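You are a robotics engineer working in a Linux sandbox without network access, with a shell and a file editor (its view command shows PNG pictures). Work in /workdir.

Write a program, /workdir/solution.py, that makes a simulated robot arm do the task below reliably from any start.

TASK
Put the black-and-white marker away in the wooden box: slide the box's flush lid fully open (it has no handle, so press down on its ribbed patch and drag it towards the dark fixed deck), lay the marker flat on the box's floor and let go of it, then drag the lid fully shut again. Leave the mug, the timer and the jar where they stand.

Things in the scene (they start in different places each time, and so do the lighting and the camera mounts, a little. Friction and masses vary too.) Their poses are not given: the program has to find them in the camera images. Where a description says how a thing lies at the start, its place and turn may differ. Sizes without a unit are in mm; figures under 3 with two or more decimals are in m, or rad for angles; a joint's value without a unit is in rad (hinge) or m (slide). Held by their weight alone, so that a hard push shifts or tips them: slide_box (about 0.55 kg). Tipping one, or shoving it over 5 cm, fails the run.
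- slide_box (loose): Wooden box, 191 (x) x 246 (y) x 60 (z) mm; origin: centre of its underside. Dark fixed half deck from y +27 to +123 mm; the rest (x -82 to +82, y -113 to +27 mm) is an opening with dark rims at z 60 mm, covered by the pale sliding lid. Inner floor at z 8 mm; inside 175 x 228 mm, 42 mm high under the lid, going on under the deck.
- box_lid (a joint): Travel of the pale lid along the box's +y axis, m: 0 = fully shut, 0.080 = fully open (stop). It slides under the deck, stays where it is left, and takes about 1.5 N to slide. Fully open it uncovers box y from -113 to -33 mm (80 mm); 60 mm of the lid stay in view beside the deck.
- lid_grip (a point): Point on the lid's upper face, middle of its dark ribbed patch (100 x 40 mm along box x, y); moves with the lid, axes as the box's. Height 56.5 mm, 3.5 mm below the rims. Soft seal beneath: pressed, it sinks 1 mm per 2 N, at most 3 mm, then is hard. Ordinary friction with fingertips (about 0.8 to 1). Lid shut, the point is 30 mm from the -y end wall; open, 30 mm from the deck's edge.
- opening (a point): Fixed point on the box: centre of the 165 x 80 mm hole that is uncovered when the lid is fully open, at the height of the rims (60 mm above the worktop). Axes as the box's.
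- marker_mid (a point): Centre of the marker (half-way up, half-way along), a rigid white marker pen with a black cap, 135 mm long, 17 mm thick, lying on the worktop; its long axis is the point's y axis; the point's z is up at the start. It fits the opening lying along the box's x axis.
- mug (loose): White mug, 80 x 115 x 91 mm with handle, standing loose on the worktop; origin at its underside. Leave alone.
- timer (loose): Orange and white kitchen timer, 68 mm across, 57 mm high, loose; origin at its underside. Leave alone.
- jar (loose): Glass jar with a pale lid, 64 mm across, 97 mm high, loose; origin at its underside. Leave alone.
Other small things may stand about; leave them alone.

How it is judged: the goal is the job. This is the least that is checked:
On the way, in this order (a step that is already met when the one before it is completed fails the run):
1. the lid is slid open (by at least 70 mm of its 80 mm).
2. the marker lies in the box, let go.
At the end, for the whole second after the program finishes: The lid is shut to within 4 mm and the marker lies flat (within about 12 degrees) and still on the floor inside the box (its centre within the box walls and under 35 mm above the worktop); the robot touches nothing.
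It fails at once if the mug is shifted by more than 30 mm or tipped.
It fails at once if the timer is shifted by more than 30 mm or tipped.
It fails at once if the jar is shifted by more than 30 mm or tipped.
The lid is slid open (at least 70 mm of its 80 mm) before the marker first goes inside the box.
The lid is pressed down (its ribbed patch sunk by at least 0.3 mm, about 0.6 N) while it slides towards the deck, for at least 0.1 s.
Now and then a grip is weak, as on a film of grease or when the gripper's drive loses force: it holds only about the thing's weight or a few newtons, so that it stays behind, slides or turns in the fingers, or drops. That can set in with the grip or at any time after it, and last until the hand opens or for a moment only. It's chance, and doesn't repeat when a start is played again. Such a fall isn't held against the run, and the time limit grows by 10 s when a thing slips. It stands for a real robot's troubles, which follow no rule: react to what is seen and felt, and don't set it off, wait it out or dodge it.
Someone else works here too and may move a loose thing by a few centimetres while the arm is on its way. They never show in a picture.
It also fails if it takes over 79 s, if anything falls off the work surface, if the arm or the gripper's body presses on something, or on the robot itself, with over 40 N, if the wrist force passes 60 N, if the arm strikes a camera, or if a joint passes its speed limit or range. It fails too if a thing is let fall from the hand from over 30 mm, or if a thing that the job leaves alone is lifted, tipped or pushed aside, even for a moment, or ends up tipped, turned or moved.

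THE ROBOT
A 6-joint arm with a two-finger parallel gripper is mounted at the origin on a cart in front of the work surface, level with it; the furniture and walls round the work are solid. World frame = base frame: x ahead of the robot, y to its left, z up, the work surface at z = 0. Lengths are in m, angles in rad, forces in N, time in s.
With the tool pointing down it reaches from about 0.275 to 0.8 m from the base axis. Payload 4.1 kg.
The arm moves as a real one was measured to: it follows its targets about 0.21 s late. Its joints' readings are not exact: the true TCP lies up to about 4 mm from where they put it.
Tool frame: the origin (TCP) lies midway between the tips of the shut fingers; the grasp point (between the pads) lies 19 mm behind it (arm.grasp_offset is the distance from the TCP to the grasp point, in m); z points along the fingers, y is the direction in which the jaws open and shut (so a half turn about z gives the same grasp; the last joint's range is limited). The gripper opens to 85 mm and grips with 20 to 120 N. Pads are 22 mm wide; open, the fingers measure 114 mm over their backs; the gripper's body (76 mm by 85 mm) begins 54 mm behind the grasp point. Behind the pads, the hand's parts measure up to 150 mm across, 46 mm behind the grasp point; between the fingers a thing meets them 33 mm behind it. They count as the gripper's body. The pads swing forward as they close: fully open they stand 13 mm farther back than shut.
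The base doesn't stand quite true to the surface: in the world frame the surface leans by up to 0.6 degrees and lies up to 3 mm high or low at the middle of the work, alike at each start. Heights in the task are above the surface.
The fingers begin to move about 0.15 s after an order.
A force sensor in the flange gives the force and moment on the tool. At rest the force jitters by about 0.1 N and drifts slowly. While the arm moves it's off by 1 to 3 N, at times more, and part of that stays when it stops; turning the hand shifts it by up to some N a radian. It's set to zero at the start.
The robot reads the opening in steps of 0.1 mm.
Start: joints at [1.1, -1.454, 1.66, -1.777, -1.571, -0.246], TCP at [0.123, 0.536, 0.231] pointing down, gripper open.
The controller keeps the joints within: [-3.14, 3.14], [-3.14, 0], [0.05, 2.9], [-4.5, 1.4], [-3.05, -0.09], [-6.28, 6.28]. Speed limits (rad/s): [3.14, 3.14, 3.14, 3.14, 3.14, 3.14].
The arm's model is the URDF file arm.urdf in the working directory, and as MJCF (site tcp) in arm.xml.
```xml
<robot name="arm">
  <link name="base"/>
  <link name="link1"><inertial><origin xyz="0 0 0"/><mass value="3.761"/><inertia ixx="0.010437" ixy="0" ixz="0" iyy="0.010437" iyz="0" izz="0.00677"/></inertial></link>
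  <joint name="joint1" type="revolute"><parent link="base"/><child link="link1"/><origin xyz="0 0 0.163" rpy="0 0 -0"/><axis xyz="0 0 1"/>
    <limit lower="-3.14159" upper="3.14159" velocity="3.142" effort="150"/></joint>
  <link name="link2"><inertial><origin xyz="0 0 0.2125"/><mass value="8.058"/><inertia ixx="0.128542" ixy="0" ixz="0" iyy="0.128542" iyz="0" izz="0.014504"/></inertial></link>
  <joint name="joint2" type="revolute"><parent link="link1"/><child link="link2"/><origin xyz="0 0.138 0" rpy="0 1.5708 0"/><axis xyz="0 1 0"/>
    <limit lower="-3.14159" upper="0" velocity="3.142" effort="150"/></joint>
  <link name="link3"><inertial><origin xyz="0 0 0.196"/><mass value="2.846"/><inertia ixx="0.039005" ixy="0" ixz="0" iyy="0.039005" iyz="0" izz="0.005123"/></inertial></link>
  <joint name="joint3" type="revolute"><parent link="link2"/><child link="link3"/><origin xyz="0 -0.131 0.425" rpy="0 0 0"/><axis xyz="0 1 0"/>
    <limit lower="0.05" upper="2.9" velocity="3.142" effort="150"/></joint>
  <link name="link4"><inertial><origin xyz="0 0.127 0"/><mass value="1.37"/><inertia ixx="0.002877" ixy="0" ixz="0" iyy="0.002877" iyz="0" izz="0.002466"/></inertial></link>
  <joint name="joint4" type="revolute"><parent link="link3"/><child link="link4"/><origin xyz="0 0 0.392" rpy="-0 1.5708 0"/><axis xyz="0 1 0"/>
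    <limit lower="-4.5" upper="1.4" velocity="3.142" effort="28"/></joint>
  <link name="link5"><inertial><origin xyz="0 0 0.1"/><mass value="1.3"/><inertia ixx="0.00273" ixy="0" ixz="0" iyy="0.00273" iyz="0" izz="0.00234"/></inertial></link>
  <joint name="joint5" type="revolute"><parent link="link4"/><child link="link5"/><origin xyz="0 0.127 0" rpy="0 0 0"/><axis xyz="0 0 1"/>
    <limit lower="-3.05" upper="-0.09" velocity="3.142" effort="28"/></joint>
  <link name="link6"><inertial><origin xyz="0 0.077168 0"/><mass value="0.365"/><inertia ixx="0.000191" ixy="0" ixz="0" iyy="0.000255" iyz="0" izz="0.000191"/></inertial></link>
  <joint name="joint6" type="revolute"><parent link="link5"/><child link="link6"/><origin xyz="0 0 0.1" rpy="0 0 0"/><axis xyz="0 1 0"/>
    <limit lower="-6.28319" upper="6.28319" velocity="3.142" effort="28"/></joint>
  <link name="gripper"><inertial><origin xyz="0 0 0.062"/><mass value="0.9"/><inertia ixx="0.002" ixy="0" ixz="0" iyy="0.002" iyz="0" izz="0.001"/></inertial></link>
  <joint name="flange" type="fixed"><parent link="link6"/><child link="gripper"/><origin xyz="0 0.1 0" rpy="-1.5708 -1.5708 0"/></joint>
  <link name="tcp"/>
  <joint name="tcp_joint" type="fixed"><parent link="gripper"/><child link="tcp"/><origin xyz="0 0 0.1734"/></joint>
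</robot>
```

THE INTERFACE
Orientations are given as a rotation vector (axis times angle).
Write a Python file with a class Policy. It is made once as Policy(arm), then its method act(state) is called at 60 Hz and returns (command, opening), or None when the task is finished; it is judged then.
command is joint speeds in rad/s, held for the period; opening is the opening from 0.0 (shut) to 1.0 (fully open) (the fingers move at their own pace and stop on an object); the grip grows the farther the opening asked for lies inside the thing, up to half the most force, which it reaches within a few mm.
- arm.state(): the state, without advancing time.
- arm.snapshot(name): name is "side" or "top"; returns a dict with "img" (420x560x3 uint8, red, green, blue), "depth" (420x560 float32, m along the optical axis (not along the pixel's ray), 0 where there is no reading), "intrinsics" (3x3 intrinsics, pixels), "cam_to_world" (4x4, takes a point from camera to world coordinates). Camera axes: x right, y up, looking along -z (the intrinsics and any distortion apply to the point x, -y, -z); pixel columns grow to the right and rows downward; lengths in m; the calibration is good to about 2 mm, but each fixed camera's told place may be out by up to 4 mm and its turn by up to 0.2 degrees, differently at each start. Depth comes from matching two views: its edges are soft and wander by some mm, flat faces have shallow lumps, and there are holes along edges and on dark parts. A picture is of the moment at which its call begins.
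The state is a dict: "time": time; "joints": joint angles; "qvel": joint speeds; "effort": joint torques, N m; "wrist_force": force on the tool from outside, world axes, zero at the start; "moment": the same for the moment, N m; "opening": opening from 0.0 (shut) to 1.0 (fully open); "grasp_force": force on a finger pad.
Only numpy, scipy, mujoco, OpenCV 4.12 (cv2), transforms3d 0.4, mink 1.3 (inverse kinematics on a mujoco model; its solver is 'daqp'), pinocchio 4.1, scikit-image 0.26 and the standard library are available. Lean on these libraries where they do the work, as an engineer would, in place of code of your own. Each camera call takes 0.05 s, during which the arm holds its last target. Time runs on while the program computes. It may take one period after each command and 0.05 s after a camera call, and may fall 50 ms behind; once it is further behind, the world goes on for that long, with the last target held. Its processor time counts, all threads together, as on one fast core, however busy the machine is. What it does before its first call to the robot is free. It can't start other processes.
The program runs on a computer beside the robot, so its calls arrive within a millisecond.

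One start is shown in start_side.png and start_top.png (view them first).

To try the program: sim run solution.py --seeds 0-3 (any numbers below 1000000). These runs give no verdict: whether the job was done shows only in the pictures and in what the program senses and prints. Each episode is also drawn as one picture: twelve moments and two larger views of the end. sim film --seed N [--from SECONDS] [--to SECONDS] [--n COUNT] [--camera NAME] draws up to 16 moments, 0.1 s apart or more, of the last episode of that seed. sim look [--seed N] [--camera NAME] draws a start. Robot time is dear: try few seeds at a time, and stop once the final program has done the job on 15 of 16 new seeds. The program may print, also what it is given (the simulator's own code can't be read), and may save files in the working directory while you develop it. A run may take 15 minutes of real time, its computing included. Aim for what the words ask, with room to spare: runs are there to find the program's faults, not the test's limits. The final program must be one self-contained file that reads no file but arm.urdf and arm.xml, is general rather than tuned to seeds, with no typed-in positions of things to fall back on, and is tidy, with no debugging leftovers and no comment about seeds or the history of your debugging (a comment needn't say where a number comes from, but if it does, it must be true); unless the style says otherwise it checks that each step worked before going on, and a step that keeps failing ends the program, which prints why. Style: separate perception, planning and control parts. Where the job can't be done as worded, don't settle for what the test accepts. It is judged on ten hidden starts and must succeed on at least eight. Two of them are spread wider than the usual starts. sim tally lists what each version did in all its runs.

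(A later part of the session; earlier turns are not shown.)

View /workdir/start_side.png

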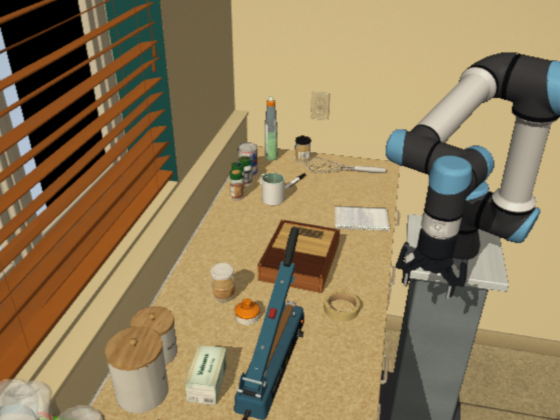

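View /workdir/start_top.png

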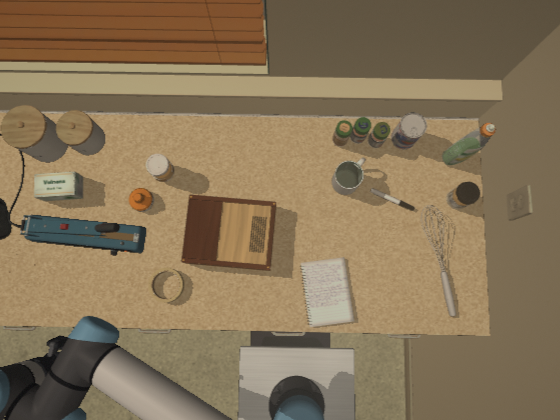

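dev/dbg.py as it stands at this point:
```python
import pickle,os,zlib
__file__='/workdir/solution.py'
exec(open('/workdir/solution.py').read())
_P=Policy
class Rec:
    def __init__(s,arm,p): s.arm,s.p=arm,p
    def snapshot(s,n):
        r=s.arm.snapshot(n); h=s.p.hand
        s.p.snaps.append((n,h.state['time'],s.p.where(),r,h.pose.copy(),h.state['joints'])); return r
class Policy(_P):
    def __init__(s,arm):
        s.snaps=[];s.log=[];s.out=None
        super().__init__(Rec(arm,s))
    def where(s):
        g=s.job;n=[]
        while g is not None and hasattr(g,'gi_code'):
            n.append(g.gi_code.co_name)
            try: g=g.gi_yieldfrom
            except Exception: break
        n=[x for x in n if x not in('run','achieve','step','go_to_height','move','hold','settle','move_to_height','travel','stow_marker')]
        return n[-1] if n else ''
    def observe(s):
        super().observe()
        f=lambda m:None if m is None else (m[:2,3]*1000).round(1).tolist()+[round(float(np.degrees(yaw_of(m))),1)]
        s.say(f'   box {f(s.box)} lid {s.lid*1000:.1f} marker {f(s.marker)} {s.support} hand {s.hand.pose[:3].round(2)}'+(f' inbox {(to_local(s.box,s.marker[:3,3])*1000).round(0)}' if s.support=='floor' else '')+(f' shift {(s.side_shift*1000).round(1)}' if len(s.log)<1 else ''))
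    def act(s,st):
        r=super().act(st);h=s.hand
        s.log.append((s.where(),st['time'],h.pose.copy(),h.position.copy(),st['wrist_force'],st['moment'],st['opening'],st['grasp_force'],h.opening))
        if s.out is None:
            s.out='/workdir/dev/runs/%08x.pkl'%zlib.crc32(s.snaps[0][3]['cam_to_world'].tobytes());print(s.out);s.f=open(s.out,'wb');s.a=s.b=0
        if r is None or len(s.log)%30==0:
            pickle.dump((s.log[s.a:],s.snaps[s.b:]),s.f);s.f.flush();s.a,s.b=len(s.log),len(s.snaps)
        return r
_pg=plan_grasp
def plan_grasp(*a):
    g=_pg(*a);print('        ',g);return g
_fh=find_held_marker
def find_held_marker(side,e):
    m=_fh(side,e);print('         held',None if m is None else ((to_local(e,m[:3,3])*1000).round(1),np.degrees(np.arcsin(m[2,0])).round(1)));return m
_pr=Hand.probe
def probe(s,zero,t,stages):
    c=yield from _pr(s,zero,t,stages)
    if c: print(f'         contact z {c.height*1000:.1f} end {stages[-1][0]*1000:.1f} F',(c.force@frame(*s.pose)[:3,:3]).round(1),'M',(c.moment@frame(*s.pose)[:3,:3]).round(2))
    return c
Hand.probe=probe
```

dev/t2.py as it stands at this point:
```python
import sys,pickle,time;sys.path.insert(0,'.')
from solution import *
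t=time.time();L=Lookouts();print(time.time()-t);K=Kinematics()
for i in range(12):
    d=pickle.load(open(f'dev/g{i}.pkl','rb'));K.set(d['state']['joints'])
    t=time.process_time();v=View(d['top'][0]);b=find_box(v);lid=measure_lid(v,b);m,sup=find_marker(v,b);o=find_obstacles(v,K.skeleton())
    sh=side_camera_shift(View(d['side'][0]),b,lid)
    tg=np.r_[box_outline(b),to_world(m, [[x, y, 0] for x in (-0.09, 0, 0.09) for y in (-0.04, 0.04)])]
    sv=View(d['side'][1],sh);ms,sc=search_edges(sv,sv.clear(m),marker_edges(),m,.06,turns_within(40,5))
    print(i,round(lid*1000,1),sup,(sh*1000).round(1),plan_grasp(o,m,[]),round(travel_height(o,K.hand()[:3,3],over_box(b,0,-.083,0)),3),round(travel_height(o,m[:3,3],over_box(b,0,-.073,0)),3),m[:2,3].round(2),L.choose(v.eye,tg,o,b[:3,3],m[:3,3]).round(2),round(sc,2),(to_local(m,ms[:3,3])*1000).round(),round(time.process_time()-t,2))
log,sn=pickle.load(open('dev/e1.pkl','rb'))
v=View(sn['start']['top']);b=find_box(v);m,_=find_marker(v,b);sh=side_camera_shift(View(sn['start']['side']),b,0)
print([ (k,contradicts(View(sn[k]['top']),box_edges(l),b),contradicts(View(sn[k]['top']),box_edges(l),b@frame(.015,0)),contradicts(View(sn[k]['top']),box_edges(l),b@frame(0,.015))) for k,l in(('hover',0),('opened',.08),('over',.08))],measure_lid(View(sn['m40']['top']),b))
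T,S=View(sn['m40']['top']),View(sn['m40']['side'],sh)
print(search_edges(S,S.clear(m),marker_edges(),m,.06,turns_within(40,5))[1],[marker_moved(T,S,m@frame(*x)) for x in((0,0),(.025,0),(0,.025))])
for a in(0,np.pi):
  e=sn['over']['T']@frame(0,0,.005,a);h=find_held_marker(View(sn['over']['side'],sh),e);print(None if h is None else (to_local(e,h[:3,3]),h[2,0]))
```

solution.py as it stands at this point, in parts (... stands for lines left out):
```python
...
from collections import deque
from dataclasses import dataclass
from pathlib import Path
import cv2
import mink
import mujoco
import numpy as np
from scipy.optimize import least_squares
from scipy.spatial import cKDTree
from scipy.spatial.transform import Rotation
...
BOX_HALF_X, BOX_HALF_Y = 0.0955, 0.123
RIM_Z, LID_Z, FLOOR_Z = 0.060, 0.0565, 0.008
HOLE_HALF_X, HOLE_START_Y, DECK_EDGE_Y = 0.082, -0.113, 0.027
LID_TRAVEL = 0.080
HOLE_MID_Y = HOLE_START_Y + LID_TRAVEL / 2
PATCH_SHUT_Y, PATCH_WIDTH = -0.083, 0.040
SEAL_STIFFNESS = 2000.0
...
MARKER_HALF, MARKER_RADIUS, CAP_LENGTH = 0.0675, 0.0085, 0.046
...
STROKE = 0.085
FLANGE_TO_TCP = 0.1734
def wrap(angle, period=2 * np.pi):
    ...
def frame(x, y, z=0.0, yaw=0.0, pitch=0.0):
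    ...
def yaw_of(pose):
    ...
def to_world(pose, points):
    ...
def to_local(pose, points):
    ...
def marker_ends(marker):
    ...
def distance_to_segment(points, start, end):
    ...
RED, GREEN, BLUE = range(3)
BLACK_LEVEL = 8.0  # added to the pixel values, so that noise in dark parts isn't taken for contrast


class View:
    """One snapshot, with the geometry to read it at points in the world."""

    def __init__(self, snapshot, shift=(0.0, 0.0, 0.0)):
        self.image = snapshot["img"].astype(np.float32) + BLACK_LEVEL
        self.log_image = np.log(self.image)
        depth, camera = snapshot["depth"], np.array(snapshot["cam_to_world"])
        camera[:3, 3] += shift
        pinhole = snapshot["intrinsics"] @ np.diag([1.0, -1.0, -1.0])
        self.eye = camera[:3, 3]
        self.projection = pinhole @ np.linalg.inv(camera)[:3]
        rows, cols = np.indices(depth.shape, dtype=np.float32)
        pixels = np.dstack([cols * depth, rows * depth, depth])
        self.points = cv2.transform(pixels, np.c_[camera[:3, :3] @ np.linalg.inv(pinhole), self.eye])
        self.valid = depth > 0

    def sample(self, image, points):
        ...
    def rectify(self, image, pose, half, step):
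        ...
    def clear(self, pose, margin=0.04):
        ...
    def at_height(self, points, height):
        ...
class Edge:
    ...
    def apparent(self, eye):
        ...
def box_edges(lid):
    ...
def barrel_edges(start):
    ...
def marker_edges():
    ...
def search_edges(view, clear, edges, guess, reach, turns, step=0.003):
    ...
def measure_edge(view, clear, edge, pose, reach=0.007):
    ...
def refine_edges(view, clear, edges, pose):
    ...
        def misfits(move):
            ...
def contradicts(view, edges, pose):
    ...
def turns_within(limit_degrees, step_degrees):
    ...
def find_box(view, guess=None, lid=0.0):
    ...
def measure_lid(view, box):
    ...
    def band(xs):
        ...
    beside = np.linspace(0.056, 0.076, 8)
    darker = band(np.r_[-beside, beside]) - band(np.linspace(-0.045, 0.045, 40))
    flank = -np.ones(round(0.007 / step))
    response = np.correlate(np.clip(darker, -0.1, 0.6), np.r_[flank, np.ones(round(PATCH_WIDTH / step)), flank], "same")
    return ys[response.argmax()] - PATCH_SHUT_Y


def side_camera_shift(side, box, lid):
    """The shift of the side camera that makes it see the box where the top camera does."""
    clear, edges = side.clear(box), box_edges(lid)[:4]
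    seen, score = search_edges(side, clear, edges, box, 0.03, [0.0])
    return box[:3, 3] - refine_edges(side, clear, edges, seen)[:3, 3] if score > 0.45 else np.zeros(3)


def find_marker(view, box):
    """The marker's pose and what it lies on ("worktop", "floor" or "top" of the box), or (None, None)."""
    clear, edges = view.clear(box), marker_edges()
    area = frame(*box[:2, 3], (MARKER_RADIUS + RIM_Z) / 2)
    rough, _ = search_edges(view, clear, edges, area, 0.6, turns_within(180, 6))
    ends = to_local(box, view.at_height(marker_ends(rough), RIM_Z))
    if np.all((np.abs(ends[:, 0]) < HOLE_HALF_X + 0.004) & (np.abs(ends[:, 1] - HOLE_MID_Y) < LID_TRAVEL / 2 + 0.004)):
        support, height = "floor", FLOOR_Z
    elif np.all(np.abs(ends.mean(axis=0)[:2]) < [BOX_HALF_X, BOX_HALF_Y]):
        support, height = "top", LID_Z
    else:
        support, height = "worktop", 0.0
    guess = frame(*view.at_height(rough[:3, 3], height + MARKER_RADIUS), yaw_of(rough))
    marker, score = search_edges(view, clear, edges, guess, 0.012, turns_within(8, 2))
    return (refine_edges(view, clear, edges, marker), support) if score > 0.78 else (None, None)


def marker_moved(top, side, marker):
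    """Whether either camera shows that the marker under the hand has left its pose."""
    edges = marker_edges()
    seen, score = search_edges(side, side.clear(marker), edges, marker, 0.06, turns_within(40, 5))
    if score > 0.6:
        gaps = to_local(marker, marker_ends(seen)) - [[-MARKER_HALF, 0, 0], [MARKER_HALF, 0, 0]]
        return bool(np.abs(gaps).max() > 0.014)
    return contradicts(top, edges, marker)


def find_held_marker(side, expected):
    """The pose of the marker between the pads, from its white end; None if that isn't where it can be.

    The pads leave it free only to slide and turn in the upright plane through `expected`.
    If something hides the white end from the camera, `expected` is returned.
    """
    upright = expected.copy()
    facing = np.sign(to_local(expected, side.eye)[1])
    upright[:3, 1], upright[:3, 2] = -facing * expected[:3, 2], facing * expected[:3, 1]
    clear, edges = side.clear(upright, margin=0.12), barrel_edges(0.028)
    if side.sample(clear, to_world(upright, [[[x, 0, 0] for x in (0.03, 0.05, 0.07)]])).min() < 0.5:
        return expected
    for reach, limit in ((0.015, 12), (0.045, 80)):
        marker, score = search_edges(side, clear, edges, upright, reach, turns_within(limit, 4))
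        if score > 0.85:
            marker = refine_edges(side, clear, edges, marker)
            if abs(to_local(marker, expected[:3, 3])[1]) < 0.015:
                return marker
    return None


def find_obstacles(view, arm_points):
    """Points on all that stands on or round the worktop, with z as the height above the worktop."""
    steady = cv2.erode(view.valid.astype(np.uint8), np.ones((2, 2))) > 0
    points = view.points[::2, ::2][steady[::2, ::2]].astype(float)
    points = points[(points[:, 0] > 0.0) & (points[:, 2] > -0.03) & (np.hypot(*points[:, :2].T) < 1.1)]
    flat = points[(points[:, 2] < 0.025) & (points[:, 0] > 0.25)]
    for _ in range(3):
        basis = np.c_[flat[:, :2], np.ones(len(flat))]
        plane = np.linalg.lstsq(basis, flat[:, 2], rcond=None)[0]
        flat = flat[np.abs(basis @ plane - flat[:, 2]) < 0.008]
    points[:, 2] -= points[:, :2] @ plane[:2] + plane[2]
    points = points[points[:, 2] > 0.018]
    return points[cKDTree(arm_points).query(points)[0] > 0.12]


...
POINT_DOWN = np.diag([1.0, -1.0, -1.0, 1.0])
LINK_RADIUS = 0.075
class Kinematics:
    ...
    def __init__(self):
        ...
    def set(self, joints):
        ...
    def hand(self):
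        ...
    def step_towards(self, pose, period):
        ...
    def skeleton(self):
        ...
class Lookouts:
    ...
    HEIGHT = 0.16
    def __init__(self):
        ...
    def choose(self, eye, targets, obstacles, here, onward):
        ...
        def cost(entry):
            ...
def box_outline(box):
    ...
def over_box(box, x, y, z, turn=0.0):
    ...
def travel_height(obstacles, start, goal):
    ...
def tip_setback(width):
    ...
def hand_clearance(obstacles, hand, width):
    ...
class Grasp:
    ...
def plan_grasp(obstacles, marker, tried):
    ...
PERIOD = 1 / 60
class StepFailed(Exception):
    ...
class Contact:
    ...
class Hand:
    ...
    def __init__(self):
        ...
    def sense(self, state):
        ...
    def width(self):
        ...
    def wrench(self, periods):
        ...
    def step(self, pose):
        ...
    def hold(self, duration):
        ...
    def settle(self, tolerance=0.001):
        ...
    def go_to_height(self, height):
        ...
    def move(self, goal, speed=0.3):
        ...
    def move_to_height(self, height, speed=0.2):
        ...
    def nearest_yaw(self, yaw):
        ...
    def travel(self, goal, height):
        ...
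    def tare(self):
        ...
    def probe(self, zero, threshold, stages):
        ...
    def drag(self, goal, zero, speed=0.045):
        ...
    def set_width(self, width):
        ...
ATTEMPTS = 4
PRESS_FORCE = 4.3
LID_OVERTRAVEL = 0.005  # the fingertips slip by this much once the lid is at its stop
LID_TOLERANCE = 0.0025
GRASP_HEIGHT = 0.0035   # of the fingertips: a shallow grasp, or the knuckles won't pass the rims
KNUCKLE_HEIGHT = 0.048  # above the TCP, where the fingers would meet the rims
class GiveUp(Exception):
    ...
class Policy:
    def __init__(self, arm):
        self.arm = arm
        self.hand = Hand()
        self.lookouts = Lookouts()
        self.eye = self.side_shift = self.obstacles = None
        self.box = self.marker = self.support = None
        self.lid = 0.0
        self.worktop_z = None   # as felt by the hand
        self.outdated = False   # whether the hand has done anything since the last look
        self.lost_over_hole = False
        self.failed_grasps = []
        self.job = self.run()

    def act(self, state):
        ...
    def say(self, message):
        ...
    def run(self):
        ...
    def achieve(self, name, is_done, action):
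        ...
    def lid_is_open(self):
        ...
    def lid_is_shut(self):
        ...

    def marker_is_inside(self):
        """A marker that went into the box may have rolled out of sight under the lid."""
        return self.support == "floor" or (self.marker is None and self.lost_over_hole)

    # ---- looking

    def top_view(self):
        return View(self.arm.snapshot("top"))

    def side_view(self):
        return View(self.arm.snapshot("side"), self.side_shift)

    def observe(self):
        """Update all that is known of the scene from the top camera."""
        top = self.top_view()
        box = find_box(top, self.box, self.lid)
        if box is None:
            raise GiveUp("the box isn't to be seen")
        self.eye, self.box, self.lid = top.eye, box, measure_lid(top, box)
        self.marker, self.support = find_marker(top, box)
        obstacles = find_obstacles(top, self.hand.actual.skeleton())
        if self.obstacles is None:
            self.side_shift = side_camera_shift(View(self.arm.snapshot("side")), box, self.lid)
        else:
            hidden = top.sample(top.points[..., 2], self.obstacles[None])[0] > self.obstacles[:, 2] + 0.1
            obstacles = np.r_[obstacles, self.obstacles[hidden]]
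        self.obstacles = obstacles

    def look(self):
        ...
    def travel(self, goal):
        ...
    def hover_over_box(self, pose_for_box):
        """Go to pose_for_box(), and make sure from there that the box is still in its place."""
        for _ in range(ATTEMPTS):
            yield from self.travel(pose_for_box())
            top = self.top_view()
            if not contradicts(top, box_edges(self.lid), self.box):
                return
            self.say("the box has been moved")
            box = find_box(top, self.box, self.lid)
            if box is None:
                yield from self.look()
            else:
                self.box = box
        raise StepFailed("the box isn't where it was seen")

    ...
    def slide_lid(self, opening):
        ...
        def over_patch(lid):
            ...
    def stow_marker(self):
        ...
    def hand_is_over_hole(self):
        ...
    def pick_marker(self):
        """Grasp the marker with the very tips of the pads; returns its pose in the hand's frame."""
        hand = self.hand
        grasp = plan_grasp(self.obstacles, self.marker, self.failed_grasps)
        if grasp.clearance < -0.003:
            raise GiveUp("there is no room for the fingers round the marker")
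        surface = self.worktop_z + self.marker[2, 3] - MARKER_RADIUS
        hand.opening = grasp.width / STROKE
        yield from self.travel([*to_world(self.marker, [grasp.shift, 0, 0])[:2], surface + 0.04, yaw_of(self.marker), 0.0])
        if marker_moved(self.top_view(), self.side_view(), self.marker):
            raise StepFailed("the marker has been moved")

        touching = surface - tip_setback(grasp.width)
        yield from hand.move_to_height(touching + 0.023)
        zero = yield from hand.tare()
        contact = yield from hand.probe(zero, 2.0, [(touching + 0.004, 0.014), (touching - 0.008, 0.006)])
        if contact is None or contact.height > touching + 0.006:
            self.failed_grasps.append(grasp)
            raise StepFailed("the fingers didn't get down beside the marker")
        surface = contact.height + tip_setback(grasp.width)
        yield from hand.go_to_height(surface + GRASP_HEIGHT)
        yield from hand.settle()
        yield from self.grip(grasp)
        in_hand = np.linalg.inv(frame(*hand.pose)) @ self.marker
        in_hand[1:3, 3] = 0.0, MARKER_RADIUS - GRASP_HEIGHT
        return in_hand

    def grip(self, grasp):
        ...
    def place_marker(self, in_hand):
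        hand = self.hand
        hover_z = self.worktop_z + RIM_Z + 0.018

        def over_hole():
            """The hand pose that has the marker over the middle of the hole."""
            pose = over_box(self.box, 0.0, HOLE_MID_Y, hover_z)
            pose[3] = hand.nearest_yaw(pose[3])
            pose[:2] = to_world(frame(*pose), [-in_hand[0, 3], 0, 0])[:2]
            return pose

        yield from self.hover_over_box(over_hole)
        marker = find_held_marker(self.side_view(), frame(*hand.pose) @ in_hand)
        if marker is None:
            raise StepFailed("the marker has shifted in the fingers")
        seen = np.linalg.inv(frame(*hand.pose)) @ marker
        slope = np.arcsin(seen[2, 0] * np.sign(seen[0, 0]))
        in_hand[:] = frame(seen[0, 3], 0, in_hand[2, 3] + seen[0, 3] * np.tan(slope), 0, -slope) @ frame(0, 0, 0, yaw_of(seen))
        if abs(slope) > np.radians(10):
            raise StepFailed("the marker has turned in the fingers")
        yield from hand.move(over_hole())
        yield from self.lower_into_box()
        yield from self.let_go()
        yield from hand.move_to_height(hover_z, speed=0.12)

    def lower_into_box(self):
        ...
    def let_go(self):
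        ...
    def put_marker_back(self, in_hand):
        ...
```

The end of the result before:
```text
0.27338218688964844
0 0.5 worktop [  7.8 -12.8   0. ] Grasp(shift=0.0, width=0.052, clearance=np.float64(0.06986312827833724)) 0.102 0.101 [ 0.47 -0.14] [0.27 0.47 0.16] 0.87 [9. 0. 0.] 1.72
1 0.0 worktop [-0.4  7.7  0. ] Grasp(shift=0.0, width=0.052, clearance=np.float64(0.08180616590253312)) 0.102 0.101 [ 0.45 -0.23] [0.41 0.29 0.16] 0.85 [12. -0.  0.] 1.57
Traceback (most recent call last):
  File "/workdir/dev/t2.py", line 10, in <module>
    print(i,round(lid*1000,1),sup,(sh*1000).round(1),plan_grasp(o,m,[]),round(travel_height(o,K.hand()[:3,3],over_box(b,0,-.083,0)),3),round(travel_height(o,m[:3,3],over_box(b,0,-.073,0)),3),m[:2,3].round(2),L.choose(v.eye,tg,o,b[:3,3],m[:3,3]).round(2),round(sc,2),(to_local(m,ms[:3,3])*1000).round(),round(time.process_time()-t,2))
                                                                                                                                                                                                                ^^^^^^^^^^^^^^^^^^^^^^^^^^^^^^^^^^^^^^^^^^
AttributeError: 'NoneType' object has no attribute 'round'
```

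```bash
cd /workdir; cat > dev/t3.py <<'E'
import sys,pickle,time;sys.path.insert(0,'.')
from solution import *
L=Lookouts();K=Kinematics()
d=pickle.load(open(f'dev/g2.pkl','rb'));K.set(d['state']['joints'])
v=View(d['top'][0]);o=find_obstacles(v,K.skeleton());tree=cKDTree(o)
for p,s in L.places[::7]:
    r,i=tree.query(s);k=r[:-3].argmin();print(p.round(2),s[-1].round(2),r[-1].round(3),r[k].round(3),k,len(s),o[i[k]].round(2))
print(o[(o[:,1]<-.5)&(o[:,2]>.3)].mean(0), np.percentile(o[(o[:,1]<-.5)&(o[:,2]>.3),1],[1,50,99]))
E
python dev/t3.py
```

```text
[ 0.14 -0.31  0.16] [ 0.14 -0.31  0.16] 0.222 0.105 2 52 [0.07 0.01 0.06]
[ 0.29 -0.17  0.16] [ 0.29 -0.17  0.16] 0.15 0.063 11 52 [0.09 0.21 0.37]
[0.34 0.03 0.16] [0.34 0.03 0.16] 0.15 0.035 6 52 [0.01 0.16 0.19]
[0.26 0.22 0.16] [0.26 0.22 0.16] 0.113 0.066 4 52 [0.01 0.16 0.19]
[ 0.19 -0.33  0.16] [ 0.19 -0.33  0.16] 0.187 0.105 2 52 [0.07 0.01 0.06]
[ 0.34 -0.16  0.16] [ 0.34 -0.16  0.16] 0.146 0.076 11 52 [0.09 0.21 0.37]
[0.37 0.07 0.16] [0.37 0.07 0.16] 0.152 0.028 6 52 [0.01 0.16 0.19]
[0.27 0.27 0.16] [0.27 0.27 0.16] 0.124 0.083 4 52 [0.01 0.16 0.19]
[ 0.24 -0.34  0.16] [ 0.24 -0.34  0.16] 0.163 0.106 2 52 [0.07 0.01 0.06]
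[ 0.39 -0.14  0.16] [ 0.39 -0.14  0.16] 0.154 0.086 11 52 [0.09 0.21 0.37]
[0.41 0.11 0.16] [0.41 0.11 0.16] 0.156 0.027 6 52 [0.01 0.16 0.19]
[0.27 0.32 0.16] [0.27 0.32 0.16] 0.139 0.093 44 52 [0.23 0.41 0.37]
[ 0.3  -0.35  0.16] [ 0.3  -0.35  0.16] 0.143 0.106 2 52 [0.06 0.02 0.06]
[ 0.44 -0.12  0.16] [ 0.44 -0.12  0.16] 0.177 0.078 6 52 [0.01 0.16 0.19]
[0.43 0.16 0.16] [0.43 0.16 0.16] 0.131 0.033 6 52 [0.01 0.16 0.19]
[0.26 0.38 0.16] [0.26 0.38 0.16] 0.106 0.043 44 52 [0.23 0.41 0.37]
[ 0.35 -0.35  0.16] [ 0.35 -0.35  0.16] 0.141 0.106 2 52 [0.05 0.04 0.06]
[ 0.49 -0.09  0.16] [ 0.49 -0.09  0.16] 0.188 0.066 6 52 [0.01 0.16 0.19]
[0.45 0.21 0.16] [0.45 0.21 0.16] 0.11 0.041 6 52 [0.01 0.16 0.19]
[0.25 0.43 0.16] [0.25 0.43 0.16] 0.057 0.02 44 52 [0.24 0.44 0.35]
[ 0.41 -0.35  0.16] [ 0.41 -0.35  0.16] 0.157 0.106 2 52 [0.05 0.04 0.06]
[ 0.54 -0.05  0.16] [ 0.54 -0.05  0.16] 0.153 0.055 6 52 [0.01 0.16 0.19]
[0.47 0.27 0.16] [0.47 0.27 0.16] 0.098 0.051 6 52 [0.01 0.16 0.19]
[0.23 0.49 0.16] [0.23 0.49 0.16] 0.042 0.043 48 52 [0.23 0.46 0.23]
[ 0.48 -0.33  0.16] [ 0.48 -0.33  0.16] 0.148 0.106 2 52 [0.05 0.04 0.06]
[0.58 0.   0.16] [ 0.58 -0.    0.16] 0.127 0.045 6 52 [0.01 0.16 0.19]
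[0.48 0.33 0.16] [0.48 0.33 0.16] 0.11 0.061 6 52 [0.01 0.16 0.19]
[ 0.26 -0.56  0.16] [ 0.26 -0.56  0.16] 0.03 0.026 47 52 [ 0.26 -0.54  0.31]
[ 0.54 -0.31  0.16] [ 0.54 -0.31  0.16] 0.139 0.106 2 52 [0.05 0.04 0.06]
[0.62 0.05 0.16] [0.62 0.05 0.16] 0.111 0.036 6 52 [0.01 0.16 0.19]
[0.47 0.4  0.16] [0.47 0.4  0.16] 0.114 0.051 47 52 [0.44 0.44 0.29]
[ 0.66614237 -0.53481109  0.34989639] [-0.5419364  -0.53660095 -0.50395278]
```

```bash
cd /workdir; python - <<'E'
s=open('solution.py').read()
def rep(a,b):
    global s
    assert s.count(a)==1,a
    s=s.replace(a,b)
i=s.index('def find_obstacles');j=s.index('# =====',i)
s=s[:i]+'''def find_obstacles(view, skeleton, earlier):
    """Points on all that stands on or round the worktop, with z as the height above the worktop.

    Where the arm is in the way, the earlier points are kept.
    """
    raised = view.valid & (view.points[..., 2] > 0.09)
    reach = np.minimum(0.05 + 0.5 * np.linalg.norm(skeleton - skeleton[-1], axis=1), 0.14)
    distance, nearest = cKDTree(skeleton).query(view.points[raised])
    arm = np.zeros(raised.shape, np.uint8)
    arm[raised] = distance < reach[nearest]
    arm = cv2.dilate(arm, np.ones((9, 9)))

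    points = view.points[::2, ::2][(view.valid & (arm == 0))[::2, ::2]].astype(float)
    points = points[(points[:, 0] > 0.15) & (points[:, 2] > -0.03) & (np.hypot(*points[:, :2].T) < 1.1)]
    flat = points[points[:, 2] < 0.025]
    for _ in range(3):
        basis = np.c_[flat[:, :2], np.ones(len(flat))]
        plane = np.linalg.lstsq(basis, flat[:, 2], rcond=None)[0]
        flat = flat[np.abs(basis @ plane - flat[:, 2]) < 0.008]
    points[:, 2] -= points[:, :2] @ plane[:2] + plane[2]
    points = points[points[:, 2] > 0.018]
    if earlier is None:
        return points
    return np.r_[points, earlier[view.sample(arm, earlier[None])[0] > 0]]


'''+s[j:]
i=s.index('def side_camera_shift');j=s.index('def find_marker')
s=s[:i]+'''def camera_shift(view, edges, pose):
    """The shift that makes a camera see a thing at the pose another camera gave; None if it isn't seen."""
    clear = view.clear(pose)
    seen, score = search_edges(view, clear, edges, pose, 0.03, [0.0])
    return pose[:3, 3] - refine_edges(view, clear, edges, seen)[:3, 3] if score > 0.5 else None


'''+s[j:]
i=s.index('def marker_moved');j=s.index('def find_held_marker')
s=s[:i]+'''def marker_moved(top, side, marker):
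    """Whether the marker under the hand has left its pose. `side` is None if that camera is of no use."""
    edges = marker_edges()
    if side is not None:
        seen, score = search_edges(side, side.clear(marker), edges, marker, 0.06, turns_within(40, 5))
        if score > 0.55:
            return bool(np.linalg.norm(marker_ends(seen) - marker_ends(marker), axis=1).max() > 0.012)
    return contradicts(top, edges, marker)


'''+s[j:]
rep('''        obstacles = find_obstacles(top, self.hand.actual.skeleton())
        if self.obstacles is None:
            self.side_shift = side_camera_shift(View(self.arm.snapshot("side")), box, self.lid)
        else:
            hidden = top.sample(top.points[..., 2], self.obstacles[None])[0] > self.obstacles[:, 2] + 0.1
            obstacles = np.r_[obstacles, self.obstacles[hidden]]
        self.obstacles = obstacles
''','''        self.obstacles = find_obstacles(top, self.hand.actual.skeleton(), self.obstacles)
        if self.shift_at_box is None:
            self.shift_at_box = camera_shift(side, box_edges(self.lid)[:4], box)
        self.shift_at_marker = None if self.marker is None else camera_shift(side, marker_edges(), self.marker)
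''')
rep('''        top = self.top_view()
        box = find_box(top, self.box, self.lid)
        if box is None:
            raise''','''        top, side = self.view("top"), self.view("side")
        box = find_box(top, self.box, self.lid)
        if box is None:
            raise''')
rep('''    def top_view(self):
        return View(self.arm.snapshot("top"))

    def side_view(self):
        return View(self.arm.snapshot("side"), self.side_shift)
''','''    def view(self, camera, shift=None):
        return View(self.arm.snapshot(camera), shift)
''')
rep("shift=(0.0, 0.0, 0.0)","shift=None")
rep("        camera[:3, 3] += shift\n","        if shift is not None:\n            camera[:3, 3] += shift\n")
rep("top = self.top_view()",'top = self.view("top")')
rep('''        if marker_moved(self.top_view(), self.side_view(), self.marker):''','''        side = None if self.shift_at_marker is None else self.view("side", self.shift_at_marker)
        if marker_moved(self.view("top"), side, self.marker):''')
rep("find_held_marker(self.side_view(),",'find_held_marker(self.view("side", self.shift_at_box),')
rep('''        self.eye = self.side_shift = self.obstacles = None
''','''        self.eye = self.obstacles = None
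        self.shift_at_box = self.shift_at_marker = None  # bring the side camera in line with the top one
''')
rep("        self.outdated = False   # whether the hand has done anything since the last look\n","")
rep("from the top camera.","from the cameras.")
open('solution.py','w').write(s)
s=open('dev/dbg.py').read().replace("(s.side_shift*1000).round(1)","None if s.shift_at_box is None else (s.shift_at_box*1000).round(1)");open('dev/dbg.py','w').write(s)
s=open('dev/t2.py').read().replace("K.skeleton())","K.skeleton(),None)").replace("side_camera_shift(View(d['side'][0]),b,lid)","camera_shift(View(d['side'][0]),box_edges(lid)[:4],b);shm=camera_shift(View(d['side'][0]),marker_edges(),m)").replace("View(d['side'][1],sh)","View(d['side'][1],shm)").replace("side_camera_shift(View(sn['start']['side']),b,0)","camera_shift(View(sn['start']['side']),box_edges(0)[:4],b);shm=camera_shift(View(sn['start']['side']),marker_edges(),m)").replace("['m40']['side'],sh","['m40']['side'],shm").replace("plan_grasp(o,m,[])","np.round(list(vars(plan_grasp(o,m,[])).values()),3)");open('dev/t2.py','w').write(s)
E
python dev/t2.py
```

```text
0.30959010124206543
0 0.5 worktop [  7.8 -12.8   0. ] [0.    0.052 0.07 ] 0.101 0.101 [ 0.47 -0.14] [ 0.56 -0.26  0.16] 0.86 [0. 0. 0.] 1.71
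1 0.0 worktop [-0.4  7.7  0. ] [0.    0.052 0.082] 0.102 0.101 [ 0.45 -0.23] [ 0.51 -0.36  0.16] 0.83 [0. 0. 0.] 1.75
2 4.0 worktop [-3.5  9.5  0. ] [-0.008  0.042  0.007] 0.228 0.112 [ 0.58 -0.28] [ 0.48 -0.33  0.16] 0.95 [0. 0. 0.] 1.5
3 2.5 worktop [ -1.9 -11.2   0. ] [0.    0.052 0.056] 0.103 0.1 [ 0.48 -0.22] [ 0.33 -0.19  0.16] 0.84 [0. 0. 0.] 1.43
4 4.5 worktop [-5.8 -5.7  0. ] [0.    0.052 0.024] 0.102 0.1 [ 0.48 -0.18] [ 0.56 -0.26  0.16] 0.54 [ 6. -4.  0.] 1.45
5 3.5 worktop [-1.5  1.4  0. ] [0.    0.052 0.1  ] 0.1 0.098 [ 0.39 -0.2 ] [ 0.44 -0.31  0.16] 0.88 [3. 3. 0.] 1.49
6 4.0 worktop [ 1.3 -1.6  0. ] [0.    0.052 0.092] 0.104 0.1 [ 0.42 -0.29] [ 0.3  -0.3   0.16] 0.93 [0. 0. 0.] 1.6
7 1.0 worktop [-1.1 13.3  0. ] [0.    0.052 0.099] 0.103 0.099 [ 0.42 -0.29] [ 0.41 -0.41  0.16] 0.87 [0. 0. 0.] 1.41
8 1.5 worktop [-0.1  1.2  0. ] [0.    0.052 0.1  ] 0.227 0.102 [ 0.47 -0.26] [ 0.48 -0.33  0.16] 0.78 [0. 0. 0.] 1.51
9 0.5 worktop [ 1.2 -5.6  0. ] [0.    0.052 0.078] 0.225 0.108 [ 0.49 -0.3 ] [ 0.46 -0.04  0.16] 0.9 [0. 0. 0.] 1.46
10 1.5 worktop [  4.6 -13.3   0. ] [0.    0.052 0.017] 0.101 0.103 [ 0.55 -0.24] [ 0.36 -0.13  0.16] 0.81 [ 3. -0.  0.] 1.58
11 6.5 worktop [-14.1   1.9   0. ] [0.    0.052 0.1  ] 0.102 0.099 [ 0.39 -0.18] [ 0.47 -0.27  0.16] 0.9 [0. 0. 0.] 1.46
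[('hover', False, True, True), ('opened', False, True, True), ('over', False, True, True)] 0.0805000000000001
0.863716185092926 [False, True, True]
(array([-4.45221476e-02, -2.81679748e-17, -2.83215769e-02]), np.float64(0.44814838055626627))
(array([4.56769566e-03, 2.55495974e-17, 7.35443082e-03]), np.float64(-0.1262584079936441))
```

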